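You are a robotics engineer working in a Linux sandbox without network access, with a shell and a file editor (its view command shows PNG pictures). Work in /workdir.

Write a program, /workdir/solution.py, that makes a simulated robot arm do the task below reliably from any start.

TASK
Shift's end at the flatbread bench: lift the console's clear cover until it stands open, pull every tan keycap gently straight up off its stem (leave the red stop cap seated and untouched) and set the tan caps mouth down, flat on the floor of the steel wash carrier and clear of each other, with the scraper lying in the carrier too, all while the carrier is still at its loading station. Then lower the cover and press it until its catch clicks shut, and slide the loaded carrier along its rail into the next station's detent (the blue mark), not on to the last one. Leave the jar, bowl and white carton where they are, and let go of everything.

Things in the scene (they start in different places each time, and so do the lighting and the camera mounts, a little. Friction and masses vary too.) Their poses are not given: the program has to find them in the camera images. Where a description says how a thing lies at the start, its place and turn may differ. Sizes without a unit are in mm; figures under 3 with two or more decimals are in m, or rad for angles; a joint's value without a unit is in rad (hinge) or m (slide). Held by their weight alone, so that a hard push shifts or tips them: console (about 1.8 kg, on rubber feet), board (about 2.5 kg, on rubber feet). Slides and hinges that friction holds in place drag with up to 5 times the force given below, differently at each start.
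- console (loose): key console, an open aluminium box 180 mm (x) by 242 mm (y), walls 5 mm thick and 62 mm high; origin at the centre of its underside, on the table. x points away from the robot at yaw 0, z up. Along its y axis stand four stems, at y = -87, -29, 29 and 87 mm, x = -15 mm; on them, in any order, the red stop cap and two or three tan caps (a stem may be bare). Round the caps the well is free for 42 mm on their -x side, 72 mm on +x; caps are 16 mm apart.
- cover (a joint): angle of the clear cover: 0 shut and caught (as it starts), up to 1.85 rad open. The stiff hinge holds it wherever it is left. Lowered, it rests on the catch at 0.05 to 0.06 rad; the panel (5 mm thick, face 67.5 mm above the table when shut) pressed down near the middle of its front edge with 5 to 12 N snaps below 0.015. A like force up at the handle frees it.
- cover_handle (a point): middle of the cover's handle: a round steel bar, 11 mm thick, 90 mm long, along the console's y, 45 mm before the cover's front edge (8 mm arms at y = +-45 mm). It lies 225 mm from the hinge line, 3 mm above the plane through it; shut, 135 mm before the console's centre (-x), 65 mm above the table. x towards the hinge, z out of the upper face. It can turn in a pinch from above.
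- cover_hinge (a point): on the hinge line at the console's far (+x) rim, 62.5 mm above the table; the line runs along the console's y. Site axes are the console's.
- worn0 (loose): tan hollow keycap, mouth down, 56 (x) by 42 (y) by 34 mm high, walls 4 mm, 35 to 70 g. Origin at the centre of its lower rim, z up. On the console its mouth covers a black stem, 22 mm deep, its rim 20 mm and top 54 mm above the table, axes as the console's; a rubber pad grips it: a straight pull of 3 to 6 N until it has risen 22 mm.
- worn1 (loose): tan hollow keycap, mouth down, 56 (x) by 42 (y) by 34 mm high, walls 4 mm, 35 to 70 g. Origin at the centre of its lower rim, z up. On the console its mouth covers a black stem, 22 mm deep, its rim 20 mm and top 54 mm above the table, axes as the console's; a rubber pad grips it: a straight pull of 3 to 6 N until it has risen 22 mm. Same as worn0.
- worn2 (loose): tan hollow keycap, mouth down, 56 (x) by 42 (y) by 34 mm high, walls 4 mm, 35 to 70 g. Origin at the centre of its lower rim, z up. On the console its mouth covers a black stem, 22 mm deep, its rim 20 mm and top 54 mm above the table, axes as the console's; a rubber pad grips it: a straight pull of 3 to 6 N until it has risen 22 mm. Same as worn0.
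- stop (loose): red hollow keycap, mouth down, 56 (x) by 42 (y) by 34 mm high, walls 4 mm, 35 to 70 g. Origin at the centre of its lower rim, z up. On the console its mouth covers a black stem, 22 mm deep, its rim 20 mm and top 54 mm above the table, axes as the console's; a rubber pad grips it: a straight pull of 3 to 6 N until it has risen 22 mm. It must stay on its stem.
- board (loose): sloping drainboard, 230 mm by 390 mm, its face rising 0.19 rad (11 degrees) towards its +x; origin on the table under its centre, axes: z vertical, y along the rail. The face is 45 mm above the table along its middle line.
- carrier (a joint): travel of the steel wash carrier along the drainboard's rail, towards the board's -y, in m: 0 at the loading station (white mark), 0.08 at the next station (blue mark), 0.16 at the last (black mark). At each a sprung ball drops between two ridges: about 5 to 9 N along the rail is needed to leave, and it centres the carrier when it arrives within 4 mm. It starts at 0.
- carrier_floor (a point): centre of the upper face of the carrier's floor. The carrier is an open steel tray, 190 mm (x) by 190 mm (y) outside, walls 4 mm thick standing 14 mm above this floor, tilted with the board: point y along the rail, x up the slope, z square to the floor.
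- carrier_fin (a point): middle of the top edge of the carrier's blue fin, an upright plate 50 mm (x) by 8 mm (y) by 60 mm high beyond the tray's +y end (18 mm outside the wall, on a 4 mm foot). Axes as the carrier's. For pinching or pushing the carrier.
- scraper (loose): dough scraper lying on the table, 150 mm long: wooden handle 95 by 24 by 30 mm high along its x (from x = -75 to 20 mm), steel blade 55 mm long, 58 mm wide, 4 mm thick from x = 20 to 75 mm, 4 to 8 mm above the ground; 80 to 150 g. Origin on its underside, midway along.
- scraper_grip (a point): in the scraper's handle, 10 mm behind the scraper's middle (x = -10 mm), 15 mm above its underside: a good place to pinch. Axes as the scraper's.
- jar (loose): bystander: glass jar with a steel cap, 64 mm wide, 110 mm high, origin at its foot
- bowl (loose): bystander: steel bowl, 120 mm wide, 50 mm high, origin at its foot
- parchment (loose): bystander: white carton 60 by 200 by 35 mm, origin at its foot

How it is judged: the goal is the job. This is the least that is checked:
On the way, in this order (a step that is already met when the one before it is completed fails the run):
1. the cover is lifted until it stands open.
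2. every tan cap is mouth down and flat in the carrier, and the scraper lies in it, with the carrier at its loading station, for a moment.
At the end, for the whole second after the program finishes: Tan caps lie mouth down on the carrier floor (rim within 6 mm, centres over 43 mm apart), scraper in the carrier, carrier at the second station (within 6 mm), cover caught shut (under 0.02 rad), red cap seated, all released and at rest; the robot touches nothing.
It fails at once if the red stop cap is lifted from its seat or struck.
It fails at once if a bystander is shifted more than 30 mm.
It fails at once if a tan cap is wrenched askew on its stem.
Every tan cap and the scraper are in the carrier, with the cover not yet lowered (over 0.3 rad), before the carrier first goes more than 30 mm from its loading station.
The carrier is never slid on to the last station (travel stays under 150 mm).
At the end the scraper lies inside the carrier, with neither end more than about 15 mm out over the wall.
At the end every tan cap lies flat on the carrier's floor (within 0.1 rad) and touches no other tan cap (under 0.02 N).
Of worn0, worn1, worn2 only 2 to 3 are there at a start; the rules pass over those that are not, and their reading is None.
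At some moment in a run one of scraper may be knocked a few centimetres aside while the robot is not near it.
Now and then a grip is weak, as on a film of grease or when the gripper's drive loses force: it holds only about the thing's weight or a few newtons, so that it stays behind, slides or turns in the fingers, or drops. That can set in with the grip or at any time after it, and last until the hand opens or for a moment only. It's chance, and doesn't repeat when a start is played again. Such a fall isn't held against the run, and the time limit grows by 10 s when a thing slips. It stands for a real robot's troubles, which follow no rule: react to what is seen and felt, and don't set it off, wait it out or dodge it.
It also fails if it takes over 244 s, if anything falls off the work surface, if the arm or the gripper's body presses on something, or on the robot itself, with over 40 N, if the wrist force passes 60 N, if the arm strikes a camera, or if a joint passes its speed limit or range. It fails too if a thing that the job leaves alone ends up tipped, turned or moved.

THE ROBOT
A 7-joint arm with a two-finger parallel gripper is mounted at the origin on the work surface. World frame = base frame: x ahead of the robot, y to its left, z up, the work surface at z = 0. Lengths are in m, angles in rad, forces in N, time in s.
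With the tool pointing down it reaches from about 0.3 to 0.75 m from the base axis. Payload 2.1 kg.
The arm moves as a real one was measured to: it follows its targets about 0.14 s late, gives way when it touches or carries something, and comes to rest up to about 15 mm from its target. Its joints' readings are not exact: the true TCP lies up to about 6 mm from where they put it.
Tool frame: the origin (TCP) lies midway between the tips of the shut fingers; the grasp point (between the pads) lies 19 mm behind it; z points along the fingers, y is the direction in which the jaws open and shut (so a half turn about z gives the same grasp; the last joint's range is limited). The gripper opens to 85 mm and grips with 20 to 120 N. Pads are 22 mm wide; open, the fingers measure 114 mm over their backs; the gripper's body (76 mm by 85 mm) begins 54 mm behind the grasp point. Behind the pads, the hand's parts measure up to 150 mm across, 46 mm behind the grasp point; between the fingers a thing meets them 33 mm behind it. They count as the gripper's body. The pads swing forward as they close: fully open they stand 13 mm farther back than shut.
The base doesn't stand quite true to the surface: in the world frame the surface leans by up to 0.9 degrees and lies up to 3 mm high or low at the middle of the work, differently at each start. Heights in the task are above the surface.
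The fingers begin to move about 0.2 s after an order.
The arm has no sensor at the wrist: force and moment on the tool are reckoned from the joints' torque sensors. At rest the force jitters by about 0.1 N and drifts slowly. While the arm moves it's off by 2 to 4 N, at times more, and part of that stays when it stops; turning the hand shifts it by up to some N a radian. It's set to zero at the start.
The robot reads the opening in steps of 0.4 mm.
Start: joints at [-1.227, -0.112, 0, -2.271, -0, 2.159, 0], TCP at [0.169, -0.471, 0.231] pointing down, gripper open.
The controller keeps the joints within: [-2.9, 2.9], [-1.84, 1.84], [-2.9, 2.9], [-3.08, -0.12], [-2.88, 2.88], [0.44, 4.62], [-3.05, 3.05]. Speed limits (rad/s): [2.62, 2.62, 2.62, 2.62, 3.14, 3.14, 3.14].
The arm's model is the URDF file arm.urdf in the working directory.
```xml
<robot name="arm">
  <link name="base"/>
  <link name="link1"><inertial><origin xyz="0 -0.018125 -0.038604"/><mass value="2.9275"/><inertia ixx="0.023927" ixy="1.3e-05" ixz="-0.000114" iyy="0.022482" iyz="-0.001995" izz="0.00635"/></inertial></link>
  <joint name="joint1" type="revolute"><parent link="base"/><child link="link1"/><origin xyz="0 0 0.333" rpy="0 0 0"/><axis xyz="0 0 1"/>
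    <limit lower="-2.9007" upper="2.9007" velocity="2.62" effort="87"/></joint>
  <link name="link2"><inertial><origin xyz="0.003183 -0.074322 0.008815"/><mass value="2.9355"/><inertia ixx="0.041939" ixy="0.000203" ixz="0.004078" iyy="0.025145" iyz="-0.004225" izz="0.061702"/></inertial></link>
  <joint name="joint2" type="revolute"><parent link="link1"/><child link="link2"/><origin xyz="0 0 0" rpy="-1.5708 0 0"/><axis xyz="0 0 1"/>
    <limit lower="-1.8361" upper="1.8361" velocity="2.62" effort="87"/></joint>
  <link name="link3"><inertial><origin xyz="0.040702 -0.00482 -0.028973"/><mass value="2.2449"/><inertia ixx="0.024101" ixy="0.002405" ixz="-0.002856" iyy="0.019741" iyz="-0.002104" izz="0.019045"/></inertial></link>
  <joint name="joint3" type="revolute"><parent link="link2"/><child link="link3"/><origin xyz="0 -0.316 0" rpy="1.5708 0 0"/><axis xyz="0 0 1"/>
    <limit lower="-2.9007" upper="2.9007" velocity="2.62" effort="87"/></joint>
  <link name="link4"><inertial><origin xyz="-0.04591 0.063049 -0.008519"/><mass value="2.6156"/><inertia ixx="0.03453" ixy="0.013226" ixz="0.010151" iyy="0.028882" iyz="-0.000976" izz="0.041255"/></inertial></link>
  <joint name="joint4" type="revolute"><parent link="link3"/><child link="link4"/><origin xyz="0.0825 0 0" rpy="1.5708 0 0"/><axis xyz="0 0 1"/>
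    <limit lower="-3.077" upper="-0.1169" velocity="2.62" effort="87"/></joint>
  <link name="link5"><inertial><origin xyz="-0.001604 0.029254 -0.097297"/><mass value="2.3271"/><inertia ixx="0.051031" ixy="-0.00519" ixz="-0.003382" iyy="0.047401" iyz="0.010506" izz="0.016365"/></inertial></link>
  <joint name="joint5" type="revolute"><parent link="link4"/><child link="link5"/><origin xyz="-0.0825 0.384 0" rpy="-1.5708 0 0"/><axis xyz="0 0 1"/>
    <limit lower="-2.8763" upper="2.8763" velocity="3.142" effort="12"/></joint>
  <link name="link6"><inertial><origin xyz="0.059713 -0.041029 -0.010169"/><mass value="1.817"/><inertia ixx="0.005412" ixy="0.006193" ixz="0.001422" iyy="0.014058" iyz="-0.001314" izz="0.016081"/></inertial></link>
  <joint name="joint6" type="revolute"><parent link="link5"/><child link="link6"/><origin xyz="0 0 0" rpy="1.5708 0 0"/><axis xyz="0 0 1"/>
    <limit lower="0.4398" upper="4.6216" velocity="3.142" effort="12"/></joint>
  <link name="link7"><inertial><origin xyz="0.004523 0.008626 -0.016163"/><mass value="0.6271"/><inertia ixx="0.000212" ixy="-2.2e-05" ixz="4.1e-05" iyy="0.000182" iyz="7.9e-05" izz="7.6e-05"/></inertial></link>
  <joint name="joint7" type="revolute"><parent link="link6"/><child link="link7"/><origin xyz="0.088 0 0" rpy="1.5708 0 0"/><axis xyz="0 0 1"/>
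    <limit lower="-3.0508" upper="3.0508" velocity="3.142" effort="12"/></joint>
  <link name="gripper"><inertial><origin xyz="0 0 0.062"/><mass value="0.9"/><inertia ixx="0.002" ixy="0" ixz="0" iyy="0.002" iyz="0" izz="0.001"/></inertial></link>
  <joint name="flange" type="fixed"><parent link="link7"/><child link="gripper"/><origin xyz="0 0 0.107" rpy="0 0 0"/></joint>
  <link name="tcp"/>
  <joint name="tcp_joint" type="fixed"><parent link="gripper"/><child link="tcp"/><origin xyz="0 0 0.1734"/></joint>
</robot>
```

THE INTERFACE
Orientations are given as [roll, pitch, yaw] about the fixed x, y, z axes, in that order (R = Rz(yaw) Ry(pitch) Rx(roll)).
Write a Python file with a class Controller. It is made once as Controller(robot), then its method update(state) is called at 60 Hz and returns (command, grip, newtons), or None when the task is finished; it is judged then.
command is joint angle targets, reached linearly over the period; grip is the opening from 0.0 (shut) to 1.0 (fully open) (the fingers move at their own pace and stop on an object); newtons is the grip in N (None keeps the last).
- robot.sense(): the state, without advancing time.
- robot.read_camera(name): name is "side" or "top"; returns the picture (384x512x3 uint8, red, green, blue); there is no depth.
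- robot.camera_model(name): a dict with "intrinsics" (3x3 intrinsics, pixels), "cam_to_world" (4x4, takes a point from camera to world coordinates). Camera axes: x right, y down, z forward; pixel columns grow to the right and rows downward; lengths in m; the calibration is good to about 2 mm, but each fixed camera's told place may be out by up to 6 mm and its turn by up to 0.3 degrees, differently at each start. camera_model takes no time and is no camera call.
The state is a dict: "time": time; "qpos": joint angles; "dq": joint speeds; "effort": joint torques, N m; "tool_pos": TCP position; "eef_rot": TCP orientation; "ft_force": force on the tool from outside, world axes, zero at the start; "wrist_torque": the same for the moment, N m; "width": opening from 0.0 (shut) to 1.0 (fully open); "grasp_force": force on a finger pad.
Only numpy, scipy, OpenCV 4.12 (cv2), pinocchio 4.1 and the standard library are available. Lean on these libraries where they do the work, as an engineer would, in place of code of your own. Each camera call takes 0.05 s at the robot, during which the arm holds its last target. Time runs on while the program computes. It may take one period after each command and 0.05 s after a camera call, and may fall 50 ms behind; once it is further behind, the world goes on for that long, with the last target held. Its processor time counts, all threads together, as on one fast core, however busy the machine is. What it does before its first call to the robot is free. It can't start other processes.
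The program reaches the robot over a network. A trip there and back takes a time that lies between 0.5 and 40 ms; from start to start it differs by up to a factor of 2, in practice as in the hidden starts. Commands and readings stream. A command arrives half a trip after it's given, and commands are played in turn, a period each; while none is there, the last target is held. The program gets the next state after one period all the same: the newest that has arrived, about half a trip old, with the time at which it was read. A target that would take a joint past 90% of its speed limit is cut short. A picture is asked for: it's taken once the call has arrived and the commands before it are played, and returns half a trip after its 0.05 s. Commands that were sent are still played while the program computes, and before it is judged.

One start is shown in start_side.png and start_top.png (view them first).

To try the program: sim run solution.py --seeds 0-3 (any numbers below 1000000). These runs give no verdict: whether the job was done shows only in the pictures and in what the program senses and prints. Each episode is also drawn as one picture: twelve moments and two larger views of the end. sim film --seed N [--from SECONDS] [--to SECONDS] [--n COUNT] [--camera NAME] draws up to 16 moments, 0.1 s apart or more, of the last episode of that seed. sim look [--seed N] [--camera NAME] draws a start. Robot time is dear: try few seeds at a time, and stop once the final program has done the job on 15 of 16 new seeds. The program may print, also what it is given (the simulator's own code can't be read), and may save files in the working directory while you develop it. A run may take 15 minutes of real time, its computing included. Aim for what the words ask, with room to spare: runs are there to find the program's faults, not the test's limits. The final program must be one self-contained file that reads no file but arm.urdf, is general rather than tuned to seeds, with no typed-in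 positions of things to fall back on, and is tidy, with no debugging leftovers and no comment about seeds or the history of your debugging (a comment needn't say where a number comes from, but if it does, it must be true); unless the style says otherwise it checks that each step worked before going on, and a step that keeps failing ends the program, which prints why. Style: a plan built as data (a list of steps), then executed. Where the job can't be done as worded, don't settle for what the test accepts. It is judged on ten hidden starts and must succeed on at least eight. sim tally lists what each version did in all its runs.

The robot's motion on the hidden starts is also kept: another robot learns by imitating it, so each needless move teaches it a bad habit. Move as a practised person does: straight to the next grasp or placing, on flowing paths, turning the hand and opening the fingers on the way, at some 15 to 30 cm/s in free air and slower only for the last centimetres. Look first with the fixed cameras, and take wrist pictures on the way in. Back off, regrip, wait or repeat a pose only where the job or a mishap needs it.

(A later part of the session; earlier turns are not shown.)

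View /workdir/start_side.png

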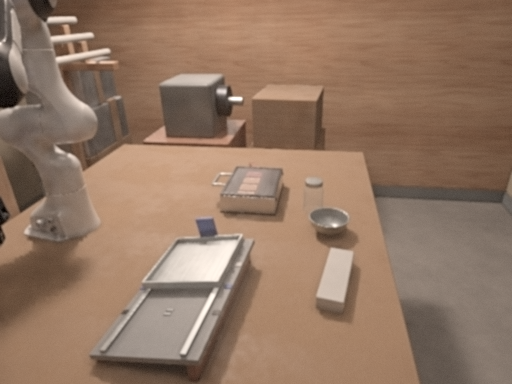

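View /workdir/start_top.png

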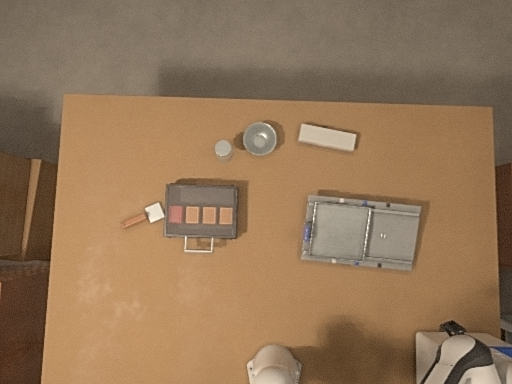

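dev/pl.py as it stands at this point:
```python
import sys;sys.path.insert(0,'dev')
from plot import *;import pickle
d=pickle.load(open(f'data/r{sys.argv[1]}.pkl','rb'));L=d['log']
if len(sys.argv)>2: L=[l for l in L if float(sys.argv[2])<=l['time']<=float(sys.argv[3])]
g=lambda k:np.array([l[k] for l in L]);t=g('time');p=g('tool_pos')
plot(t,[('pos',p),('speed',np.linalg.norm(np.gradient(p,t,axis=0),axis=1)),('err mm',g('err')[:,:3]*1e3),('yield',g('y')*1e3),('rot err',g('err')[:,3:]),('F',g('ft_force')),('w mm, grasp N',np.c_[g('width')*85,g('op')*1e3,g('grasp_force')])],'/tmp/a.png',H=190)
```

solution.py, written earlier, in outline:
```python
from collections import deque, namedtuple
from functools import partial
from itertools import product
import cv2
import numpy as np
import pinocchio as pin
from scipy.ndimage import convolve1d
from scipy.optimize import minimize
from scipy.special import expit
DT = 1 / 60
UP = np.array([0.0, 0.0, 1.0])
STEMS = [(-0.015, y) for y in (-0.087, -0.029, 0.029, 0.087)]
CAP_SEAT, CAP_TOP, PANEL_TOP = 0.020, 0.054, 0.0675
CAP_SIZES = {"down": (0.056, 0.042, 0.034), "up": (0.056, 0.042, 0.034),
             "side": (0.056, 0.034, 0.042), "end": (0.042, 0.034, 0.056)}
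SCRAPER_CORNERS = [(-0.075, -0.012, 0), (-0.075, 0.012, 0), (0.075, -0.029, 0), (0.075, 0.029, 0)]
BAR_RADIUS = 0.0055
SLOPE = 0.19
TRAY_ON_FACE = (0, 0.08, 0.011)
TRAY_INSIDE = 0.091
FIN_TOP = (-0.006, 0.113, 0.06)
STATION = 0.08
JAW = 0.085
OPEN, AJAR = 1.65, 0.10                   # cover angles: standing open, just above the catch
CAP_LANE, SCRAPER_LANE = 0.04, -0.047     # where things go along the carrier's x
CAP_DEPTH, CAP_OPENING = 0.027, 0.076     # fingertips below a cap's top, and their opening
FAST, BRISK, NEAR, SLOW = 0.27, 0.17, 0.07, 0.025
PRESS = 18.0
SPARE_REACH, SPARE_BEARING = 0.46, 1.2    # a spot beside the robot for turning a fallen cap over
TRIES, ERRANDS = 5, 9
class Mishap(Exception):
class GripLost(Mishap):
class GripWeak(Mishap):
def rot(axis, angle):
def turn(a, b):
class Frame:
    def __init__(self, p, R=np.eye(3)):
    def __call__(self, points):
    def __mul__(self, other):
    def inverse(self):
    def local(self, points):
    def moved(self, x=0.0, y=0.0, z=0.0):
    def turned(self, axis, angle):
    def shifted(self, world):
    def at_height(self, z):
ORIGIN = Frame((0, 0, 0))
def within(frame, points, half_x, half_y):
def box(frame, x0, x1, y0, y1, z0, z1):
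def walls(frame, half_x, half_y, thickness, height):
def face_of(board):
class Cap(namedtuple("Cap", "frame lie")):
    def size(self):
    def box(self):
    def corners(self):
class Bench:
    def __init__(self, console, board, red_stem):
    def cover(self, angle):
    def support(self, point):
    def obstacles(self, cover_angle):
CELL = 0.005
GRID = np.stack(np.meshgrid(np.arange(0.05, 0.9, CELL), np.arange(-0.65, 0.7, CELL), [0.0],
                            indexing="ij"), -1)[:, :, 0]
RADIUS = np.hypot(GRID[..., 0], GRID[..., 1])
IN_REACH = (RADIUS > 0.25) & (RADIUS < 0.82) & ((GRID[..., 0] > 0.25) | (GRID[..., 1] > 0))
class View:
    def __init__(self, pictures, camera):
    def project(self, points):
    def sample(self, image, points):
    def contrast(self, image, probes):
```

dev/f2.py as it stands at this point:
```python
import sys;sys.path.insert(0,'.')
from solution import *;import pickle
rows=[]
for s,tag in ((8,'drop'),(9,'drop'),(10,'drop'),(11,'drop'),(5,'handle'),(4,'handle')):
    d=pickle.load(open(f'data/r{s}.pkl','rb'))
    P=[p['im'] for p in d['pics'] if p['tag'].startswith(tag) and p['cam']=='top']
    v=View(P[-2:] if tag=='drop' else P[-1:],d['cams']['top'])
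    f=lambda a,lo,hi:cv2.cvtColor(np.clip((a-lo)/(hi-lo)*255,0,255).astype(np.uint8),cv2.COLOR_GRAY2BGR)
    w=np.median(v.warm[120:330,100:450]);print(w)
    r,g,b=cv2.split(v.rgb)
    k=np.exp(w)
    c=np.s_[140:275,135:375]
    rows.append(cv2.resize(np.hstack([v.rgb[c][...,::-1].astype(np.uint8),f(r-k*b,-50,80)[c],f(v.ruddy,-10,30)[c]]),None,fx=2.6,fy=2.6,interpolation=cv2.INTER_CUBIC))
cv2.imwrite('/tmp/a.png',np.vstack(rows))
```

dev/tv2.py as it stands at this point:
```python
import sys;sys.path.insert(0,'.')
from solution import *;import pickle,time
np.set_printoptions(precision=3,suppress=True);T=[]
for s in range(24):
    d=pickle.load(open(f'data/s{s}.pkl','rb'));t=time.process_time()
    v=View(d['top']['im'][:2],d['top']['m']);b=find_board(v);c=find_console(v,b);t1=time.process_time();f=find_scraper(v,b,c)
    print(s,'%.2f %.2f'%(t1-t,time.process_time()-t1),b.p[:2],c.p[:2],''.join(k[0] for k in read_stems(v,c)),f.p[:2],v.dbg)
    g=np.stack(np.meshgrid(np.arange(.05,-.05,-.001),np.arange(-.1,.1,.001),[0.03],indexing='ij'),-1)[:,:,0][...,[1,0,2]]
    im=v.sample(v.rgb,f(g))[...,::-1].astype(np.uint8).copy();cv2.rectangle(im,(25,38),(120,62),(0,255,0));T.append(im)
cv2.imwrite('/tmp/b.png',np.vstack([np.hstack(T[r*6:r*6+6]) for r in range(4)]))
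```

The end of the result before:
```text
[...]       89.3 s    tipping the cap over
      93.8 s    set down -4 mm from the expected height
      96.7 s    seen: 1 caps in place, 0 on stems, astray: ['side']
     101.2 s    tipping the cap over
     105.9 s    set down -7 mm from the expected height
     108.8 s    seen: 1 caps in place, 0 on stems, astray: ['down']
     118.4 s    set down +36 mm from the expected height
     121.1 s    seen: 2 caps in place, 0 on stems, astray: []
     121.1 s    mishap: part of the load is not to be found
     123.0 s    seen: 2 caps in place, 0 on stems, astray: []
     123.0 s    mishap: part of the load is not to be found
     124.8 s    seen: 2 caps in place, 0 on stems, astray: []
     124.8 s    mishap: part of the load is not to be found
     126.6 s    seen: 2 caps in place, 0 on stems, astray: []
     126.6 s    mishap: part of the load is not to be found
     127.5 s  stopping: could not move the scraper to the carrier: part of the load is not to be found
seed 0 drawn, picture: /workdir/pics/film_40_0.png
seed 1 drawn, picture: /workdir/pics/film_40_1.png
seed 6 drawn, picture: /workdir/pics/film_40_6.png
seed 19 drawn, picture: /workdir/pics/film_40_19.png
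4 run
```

```bash
cd /workdir; cat > dev/pics.py <<'E'
import sys;sys.path.insert(0,'.')
from solution import *;import pickle
T=[]
for arg in sys.argv[1:]:
  s,*ts=arg.split(':')
  d=pickle.load(open(f'data/r{s}.pkl','rb'));v=View([d['pics'][0]['im']],d['cams']['top']);b=find_board(v);c,red,st=find_console(v,b);B=Bench(c,b,red)
  P=[p for p in d['pics'] if p['cam']=='top'][2:];last=-9
  for p in P:
    t=p['st']['time']
    if t-last<.5 or (ts and not any(abs(t-float(x))<1.6 for x in ts[0].split(','))): continue
    last=t;v=View([p['im']],d['cams']['top']);f=find_scraper(v,B);sd=v.dbg;caps=find_caps(v,B,f,len(st))
    print(s,'%.1f'%t,[(c.lie,*[int(x) for x in B.tray.local(c.frame.p)[:2]*1e3]) for c in caps],v.dbg,sd, f and (B.tray.local(f.p)[:2]*1e3).round())
    o=np.array([120,140]);im=cv2.resize(p['im'][140:325,120:420,::-1],None,fx=2.2,fy=2.2,interpolation=cv2.INTER_CUBIC)
    def poly(pts,col):
        for q in v.project(pts): cv2.circle(im,tuple((((q-o+.5)*2.2-.5)*16).astype(int)),24,col,-1,cv2.LINE_AA,4)
    for c in caps: poly(c.corners[[1,3,7,5]],dict(down=(0,255,0),up=(0,0,255),side=(255,0,0),end=(255,255,0))[c.lie])
    if f: poly(f(np.array(SCRAPER_CORNERS)[[0,1,3,2]]+[[0,0,.03],[0,0,.03],[0,0,.008],[0,0,.008]]),(255,0,255))
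    cv2.putText(im,f'{s} {t:.1f}',(5,20),0,.7,(255,255,255));T.append(im)
while len(T)%3: T.append(T[0]*0)
cv2.imwrite('/tmp/b.png',np.vstack([np.hstack(T[r:r+3]) for r in range(0,len(T),3)]))
E
python3 dev/pics.py 1:22.9,35.5 19:45,59,72,84,96,108,121; python3 - <<'E'
import pickle,numpy as np
np.set_printoptions(precision=2,suppress=True)
L=pickle.load(open('data/r19.pkl','rb'))['log']
dq=np.array([l['dq'] for l in L]);t=np.array([l['time'] for l in L])
for i in np.flatnonzero(np.abs(dq).max(1)>1.7)[::6]: print(round(t[i],2),dq[i],L[i]['qpos'],L[i]['tool_pos'])
E
python3 dev/pl.py 1 24 36
```

View /tmp/b.png

View /tmp/a.png

```text
1 23.0 [('down', 39, -41)] [0.95, [-0.0, -0.5, 2.0, 4.0, 0.06], 0.18] 0.64 [ 37. 541.]
1 35.6 [('down', 38, -42), ('down', 39, 38)] [0.94, [0.5, -0.3, 1.1, 4.1, 0.02], 0.94, [0.5, -0.0, 2.9, 6.2, 0.02]] 0.41 [-68. -15.]
19 46.2 [('down', 43, 59), ('up', 44, -38), ('down', 44, 3)] [0.93, [5.3, 5.3, 9.6, 15.5, -0.01], 0.81, [11.0, 8.8, 9.8, 14.8, 0.35], 0.74, [0.7, 0.7, 3.6, 11.8, 0.0]] 0.57 [-106.  821.]
19 59.7 [('down', 44, 59), ('up', 44, -13)] [0.92, [6.9, 6.8, 10.4, 17.1, -0.01], 0.8, [11.3, 4.9, 11.4, 17.0, 0.35], 0.47] 0.45 [-45.   3.]
19 72.7 [('down', 43, 59), ('side', -387, 744), ('down', 43, -53)] [0.9, [-0.9, -1.2, 3.8, 11.7, -0.01], 0.88, [-1.3, -2.0, -3.3, -1.6, -0.08], 0.55, [2.2, 1.7, 6.4, 13.8, -0.01]] 0.46 [-45.   3.]
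19 85.1 [('up', -382, 747), ('down', 43, 59)] [0.91, [0.7, -0.6, -0.4, 0.8, 0.15], 0.9, [-0.9, -1.2, 3.9, 11.8, -0.0], 0.54] 0.46 [-45.   3.]
19 96.8 [('down', 43, 59), ('side', -381, 757)] [0.9, [-0.9, -1.1, 3.8, 11.7, -0.0], 0.85, [-1.0, -1.9, -3.4, -1.2, -0.1], 0.55] 0.46 [-45.   3.]
19 108.9 [('down', 43, 59), ('down', -382, 750)] [0.9, [-1.0, -1.2, 3.8, 11.7, -0.0], 0.72, [-0.6, -0.1, 1.1, -0.5, -0.0], 0.55] 0.46 [-45.   2.]
19 121.2 [('down', 42, 58), ('down', 42, -59)] [0.89, [-0.2, -0.4, 4.3, 11.9, -0.0], 0.76, [3.4, 2.6, 4.3, 13.6, -0.07], 0.26] 0.48 [-45.   7.]
71.15 [-0.26 -1.34 -0.09 -1.72 -0.01  1.04 -0.5 ] [ 1.06  0.65  0.14 -1.51 -0.08  1.27 -0.02] [0.19 0.42 0.15]
71.25 [-0.29 -1.36 -0.12 -1.72 -0.04  1.12 -0.61] [ 1.03  0.52  0.13 -1.68 -0.09  1.37 -0.08] [0.2  0.4  0.15]
75.34 [-1.55  0.58  0.97  0.25 -2.47  0.23  1.89] [ 0.81  0.02  0.4  -2.85 -0.1   3.22  0.12] [0.15 0.42 0.07]
75.44 [-0.31  0.33 -0.43  0.38 -2.82  0.    2.15] [ 0.72  0.06  0.42 -2.82 -0.37  3.22  0.32] [0.15 0.43 0.06]
75.54 [ 0.45  0.23 -1.04  0.5  -2.85  0.    2.32] [ 0.73  0.09  0.34 -2.78 -0.65  3.22  0.54] [0.15 0.43 0.06]
75.64 [ 0.8   0.29 -1.15  0.55 -2.81 -0.04  2.48] [ 0.79  0.11  0.23 -2.72 -0.94  3.22  0.79] [0.15 0.44 0.06]
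75.74 [ 0.75  0.44 -0.92  0.56 -2.79 -0.16  2.58] [ 0.88  0.15  0.13 -2.67 -1.22  3.21  1.04] [0.15 0.44 0.05]
75.84 [ 0.38  0.58 -0.51  0.63 -2.79 -0.26  2.62] [ 0.93  0.2   0.05 -2.61 -1.49  3.19  1.3 ] [0.16 0.43 0.03]
77.54 [ 0.1  -0.41 -0.08 -0.56  1.84 -0.01 -1.82] [ 1.03  0.27 -0.04 -2.53 -1.59  3.22  1.4 ] [0.16 0.44 0.02]
77.64 [-0.56 -0.64  0.66 -0.76  2.5  -0.17 -2.46] [ 1.01  0.22 -0.02 -2.6  -1.37  3.21  1.18] [0.16 0.44 0.03]
77.74 [-1.29 -0.8   1.5  -0.84  2.75 -0.16 -2.63] [ 0.91  0.14  0.09 -2.68 -1.1   3.2   0.92] [0.16 0.43 0.05]
77.84 [-1.54 -0.87  1.89 -0.85  2.81 -0.08 -2.49] [ 0.77  0.06  0.26 -2.77 -0.82  3.18  0.66] [0.16 0.42 0.06]
77.94 [-0.82 -0.77  1.35 -0.65  2.82 -0.09 -2.25] [ 0.63 -0.03  0.44 -2.85 -0.54  3.18  0.43] [0.17 0.41 0.07]
78.04 [ 0.56 -0.57  0.18 -0.22  2.8  -0.27 -1.96] [ 0.63 -0.09  0.51 -2.89 -0.26  3.16  0.22] [0.17 0.4  0.08]
78.14 [ 1.27 -0.72 -0.44  0.12  2.86 -0.77 -1.84] [ 0.72 -0.15  0.5  -2.89  0.02  3.11  0.03] [0.17 0.41 0.1 ]
83.56 [-0.26 -1.35 -0.09 -1.74 -0.03  1.04 -0.49] [ 1.07  0.67  0.13 -1.49 -0.08  1.25 -0.02] [0.19 0.42 0.15]
83.66 [-0.29 -1.37 -0.12 -1.74 -0.04  1.12 -0.6 ] [ 1.04  0.53  0.12 -1.66 -0.09  1.36 -0.08] [0.2  0.4  0.15]
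95.3 [-0.21 -1.34 -0.07 -1.74 -0.12  1.06 -0.47] [ 1.14  0.65  0.03 -1.51 -0.04  1.27 -0.06] [0.19 0.42 0.15]
95.4 [-0.26 -1.35 -0.08 -1.72 -0.13  1.11 -0.54] [ 1.12  0.51  0.02 -1.68 -0.05  1.38 -0.11] [0.2  0.4  0.16]
99.48 [-0.09  0.64 -0.61  0.31 -2.26  0.28  1.66] [ 0.94  0.06  0.22 -2.8  -0.16  3.21  0.12] [0.17 0.43 0.06]
102.03 [-1.63 -0.75  1.9  -0.35  1.64 -0.36 -1.33] [ 0.98  0.01  0.18 -2.8  -0.22  3.17  0.18] [0.17 0.43 0.08]
102.13 [ 0.16 -0.69  0.26 -0.19  2.15 -0.49 -1.67] [ 0.89 -0.06  0.3  -2.83 -0.01  3.13  0.02] [0.17 0.43 0.09]
107.45 [-0.26 -1.36 -0.08 -1.76 -0.08  1.1  -0.53] [ 1.09  0.6   0.07 -1.57 -0.06  1.3  -0.06] [0.19 0.41 0.15]
```

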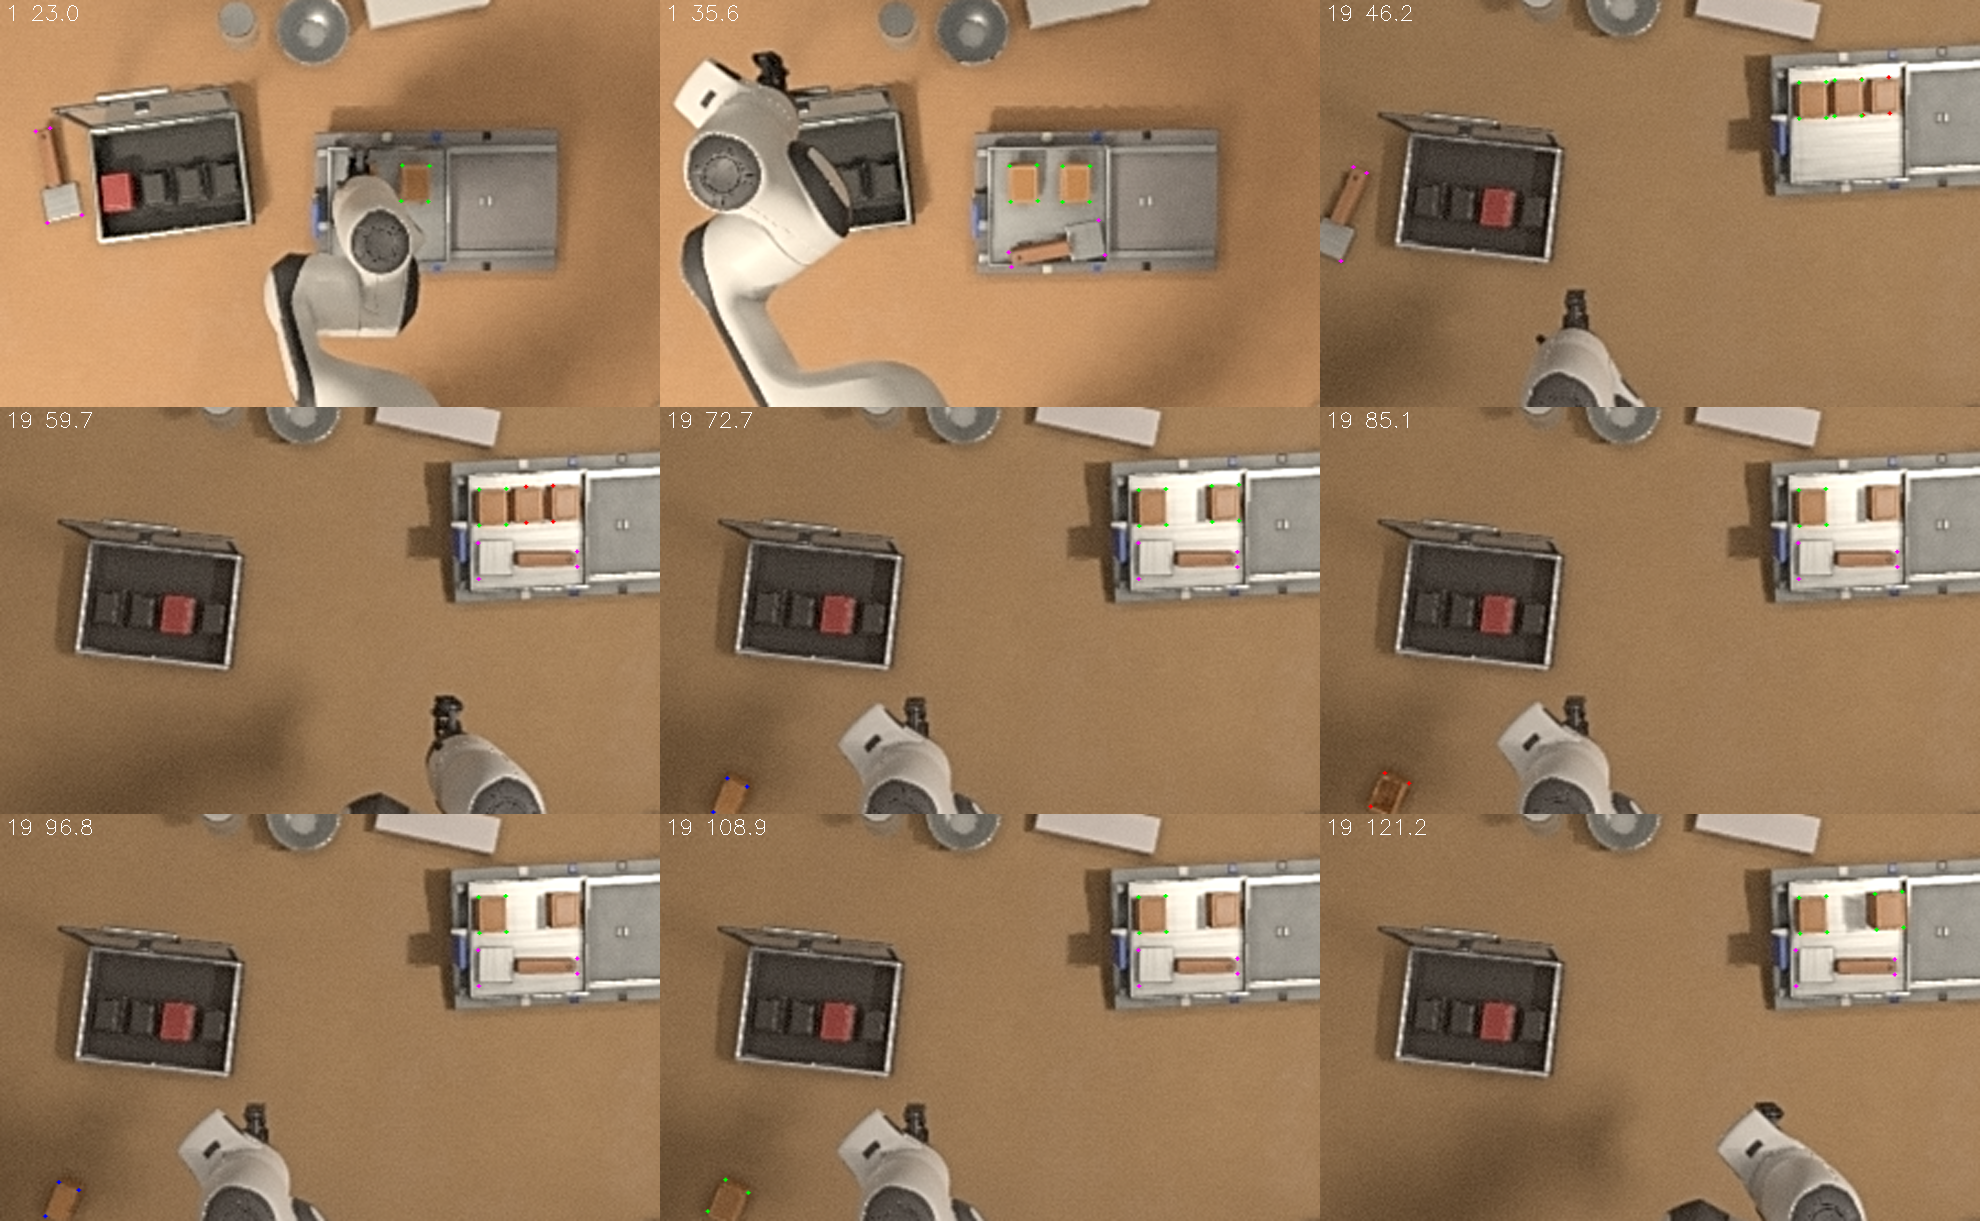

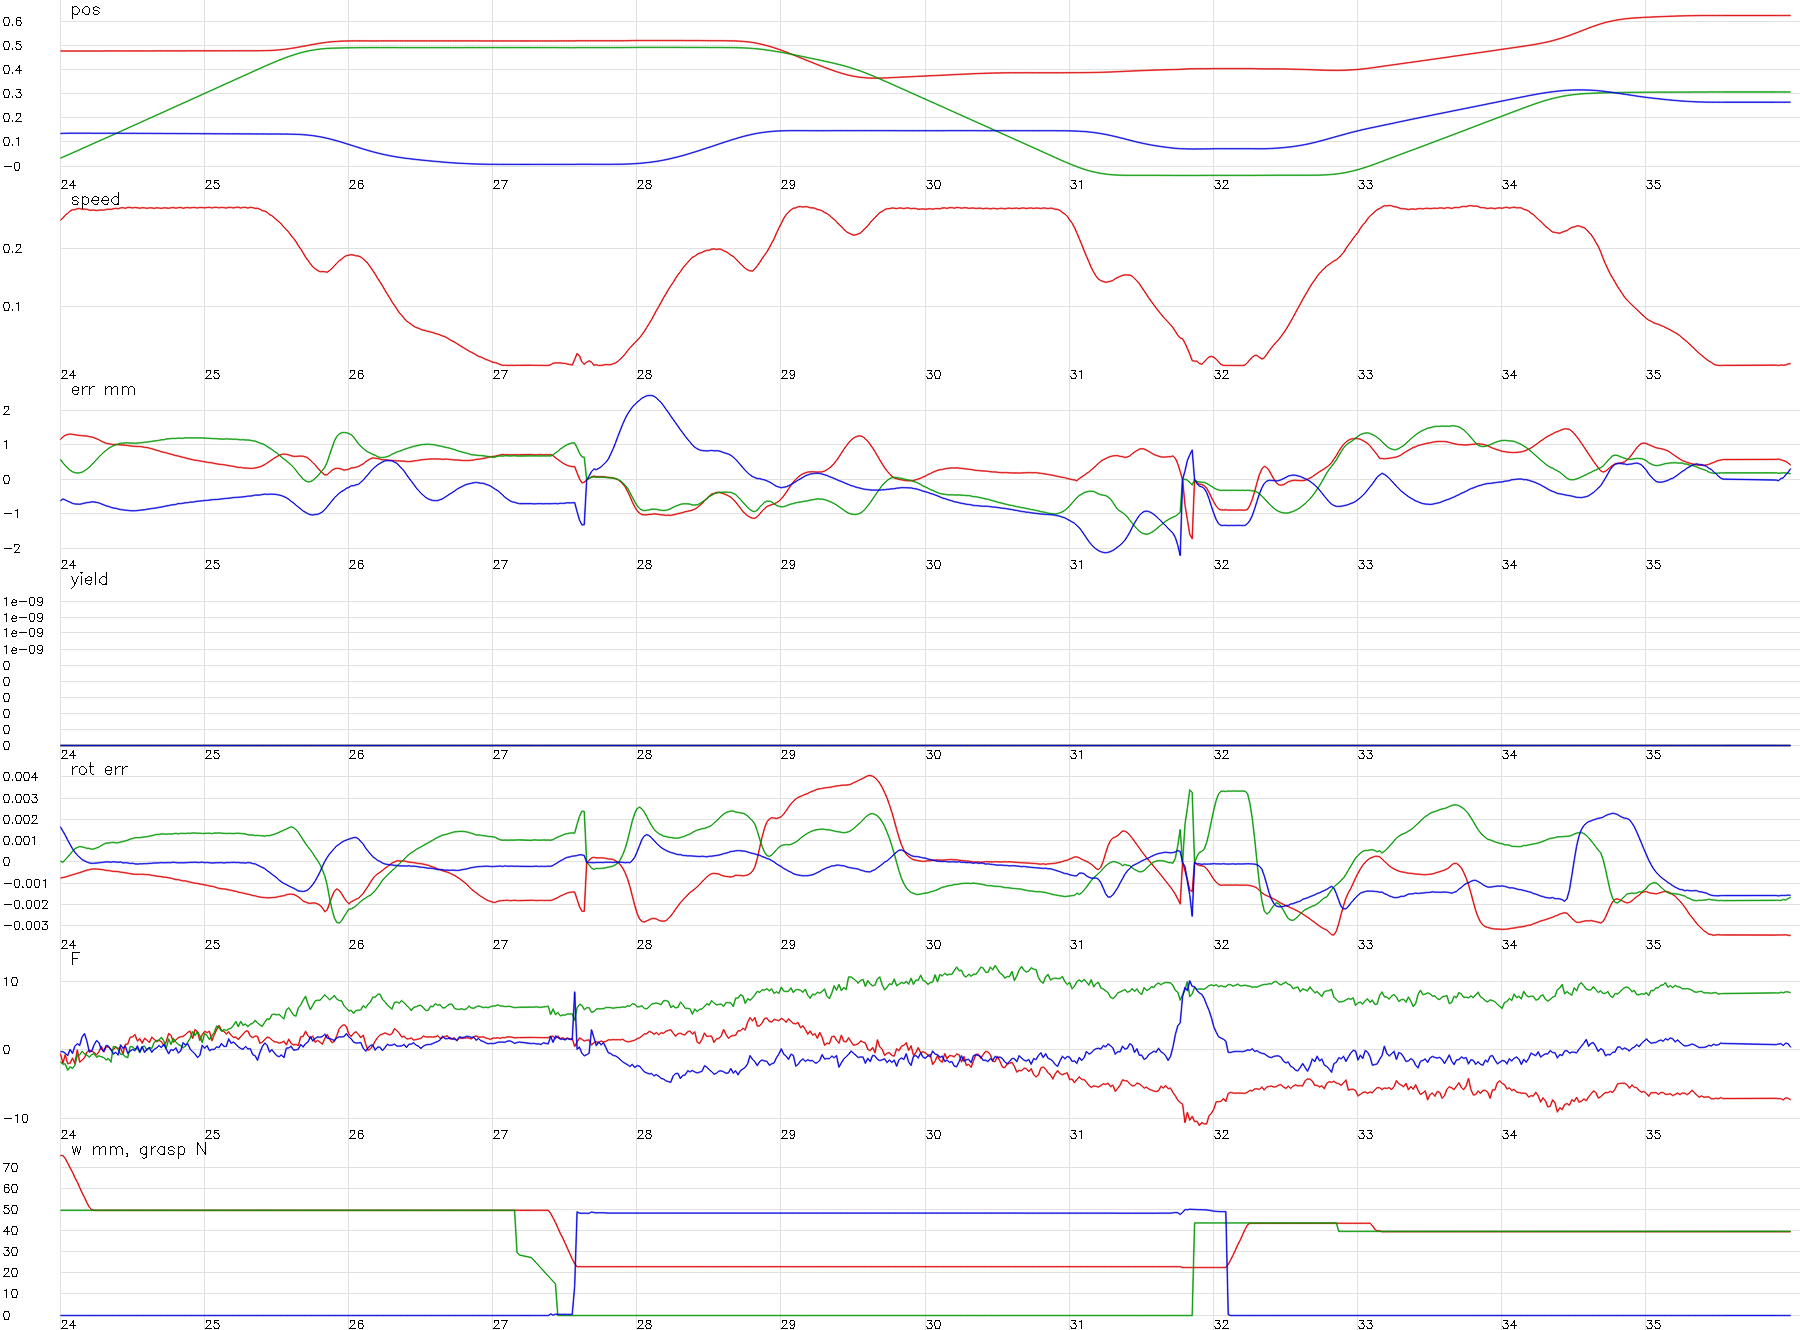

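```bash
cd /workdir; sim film --seed 1 --from 28 --to 35.5 --n 16 --camera side
```

```text
picture: /workdir/pics/part_0_1.png
```

View /workdir/pics/part_0_1.png

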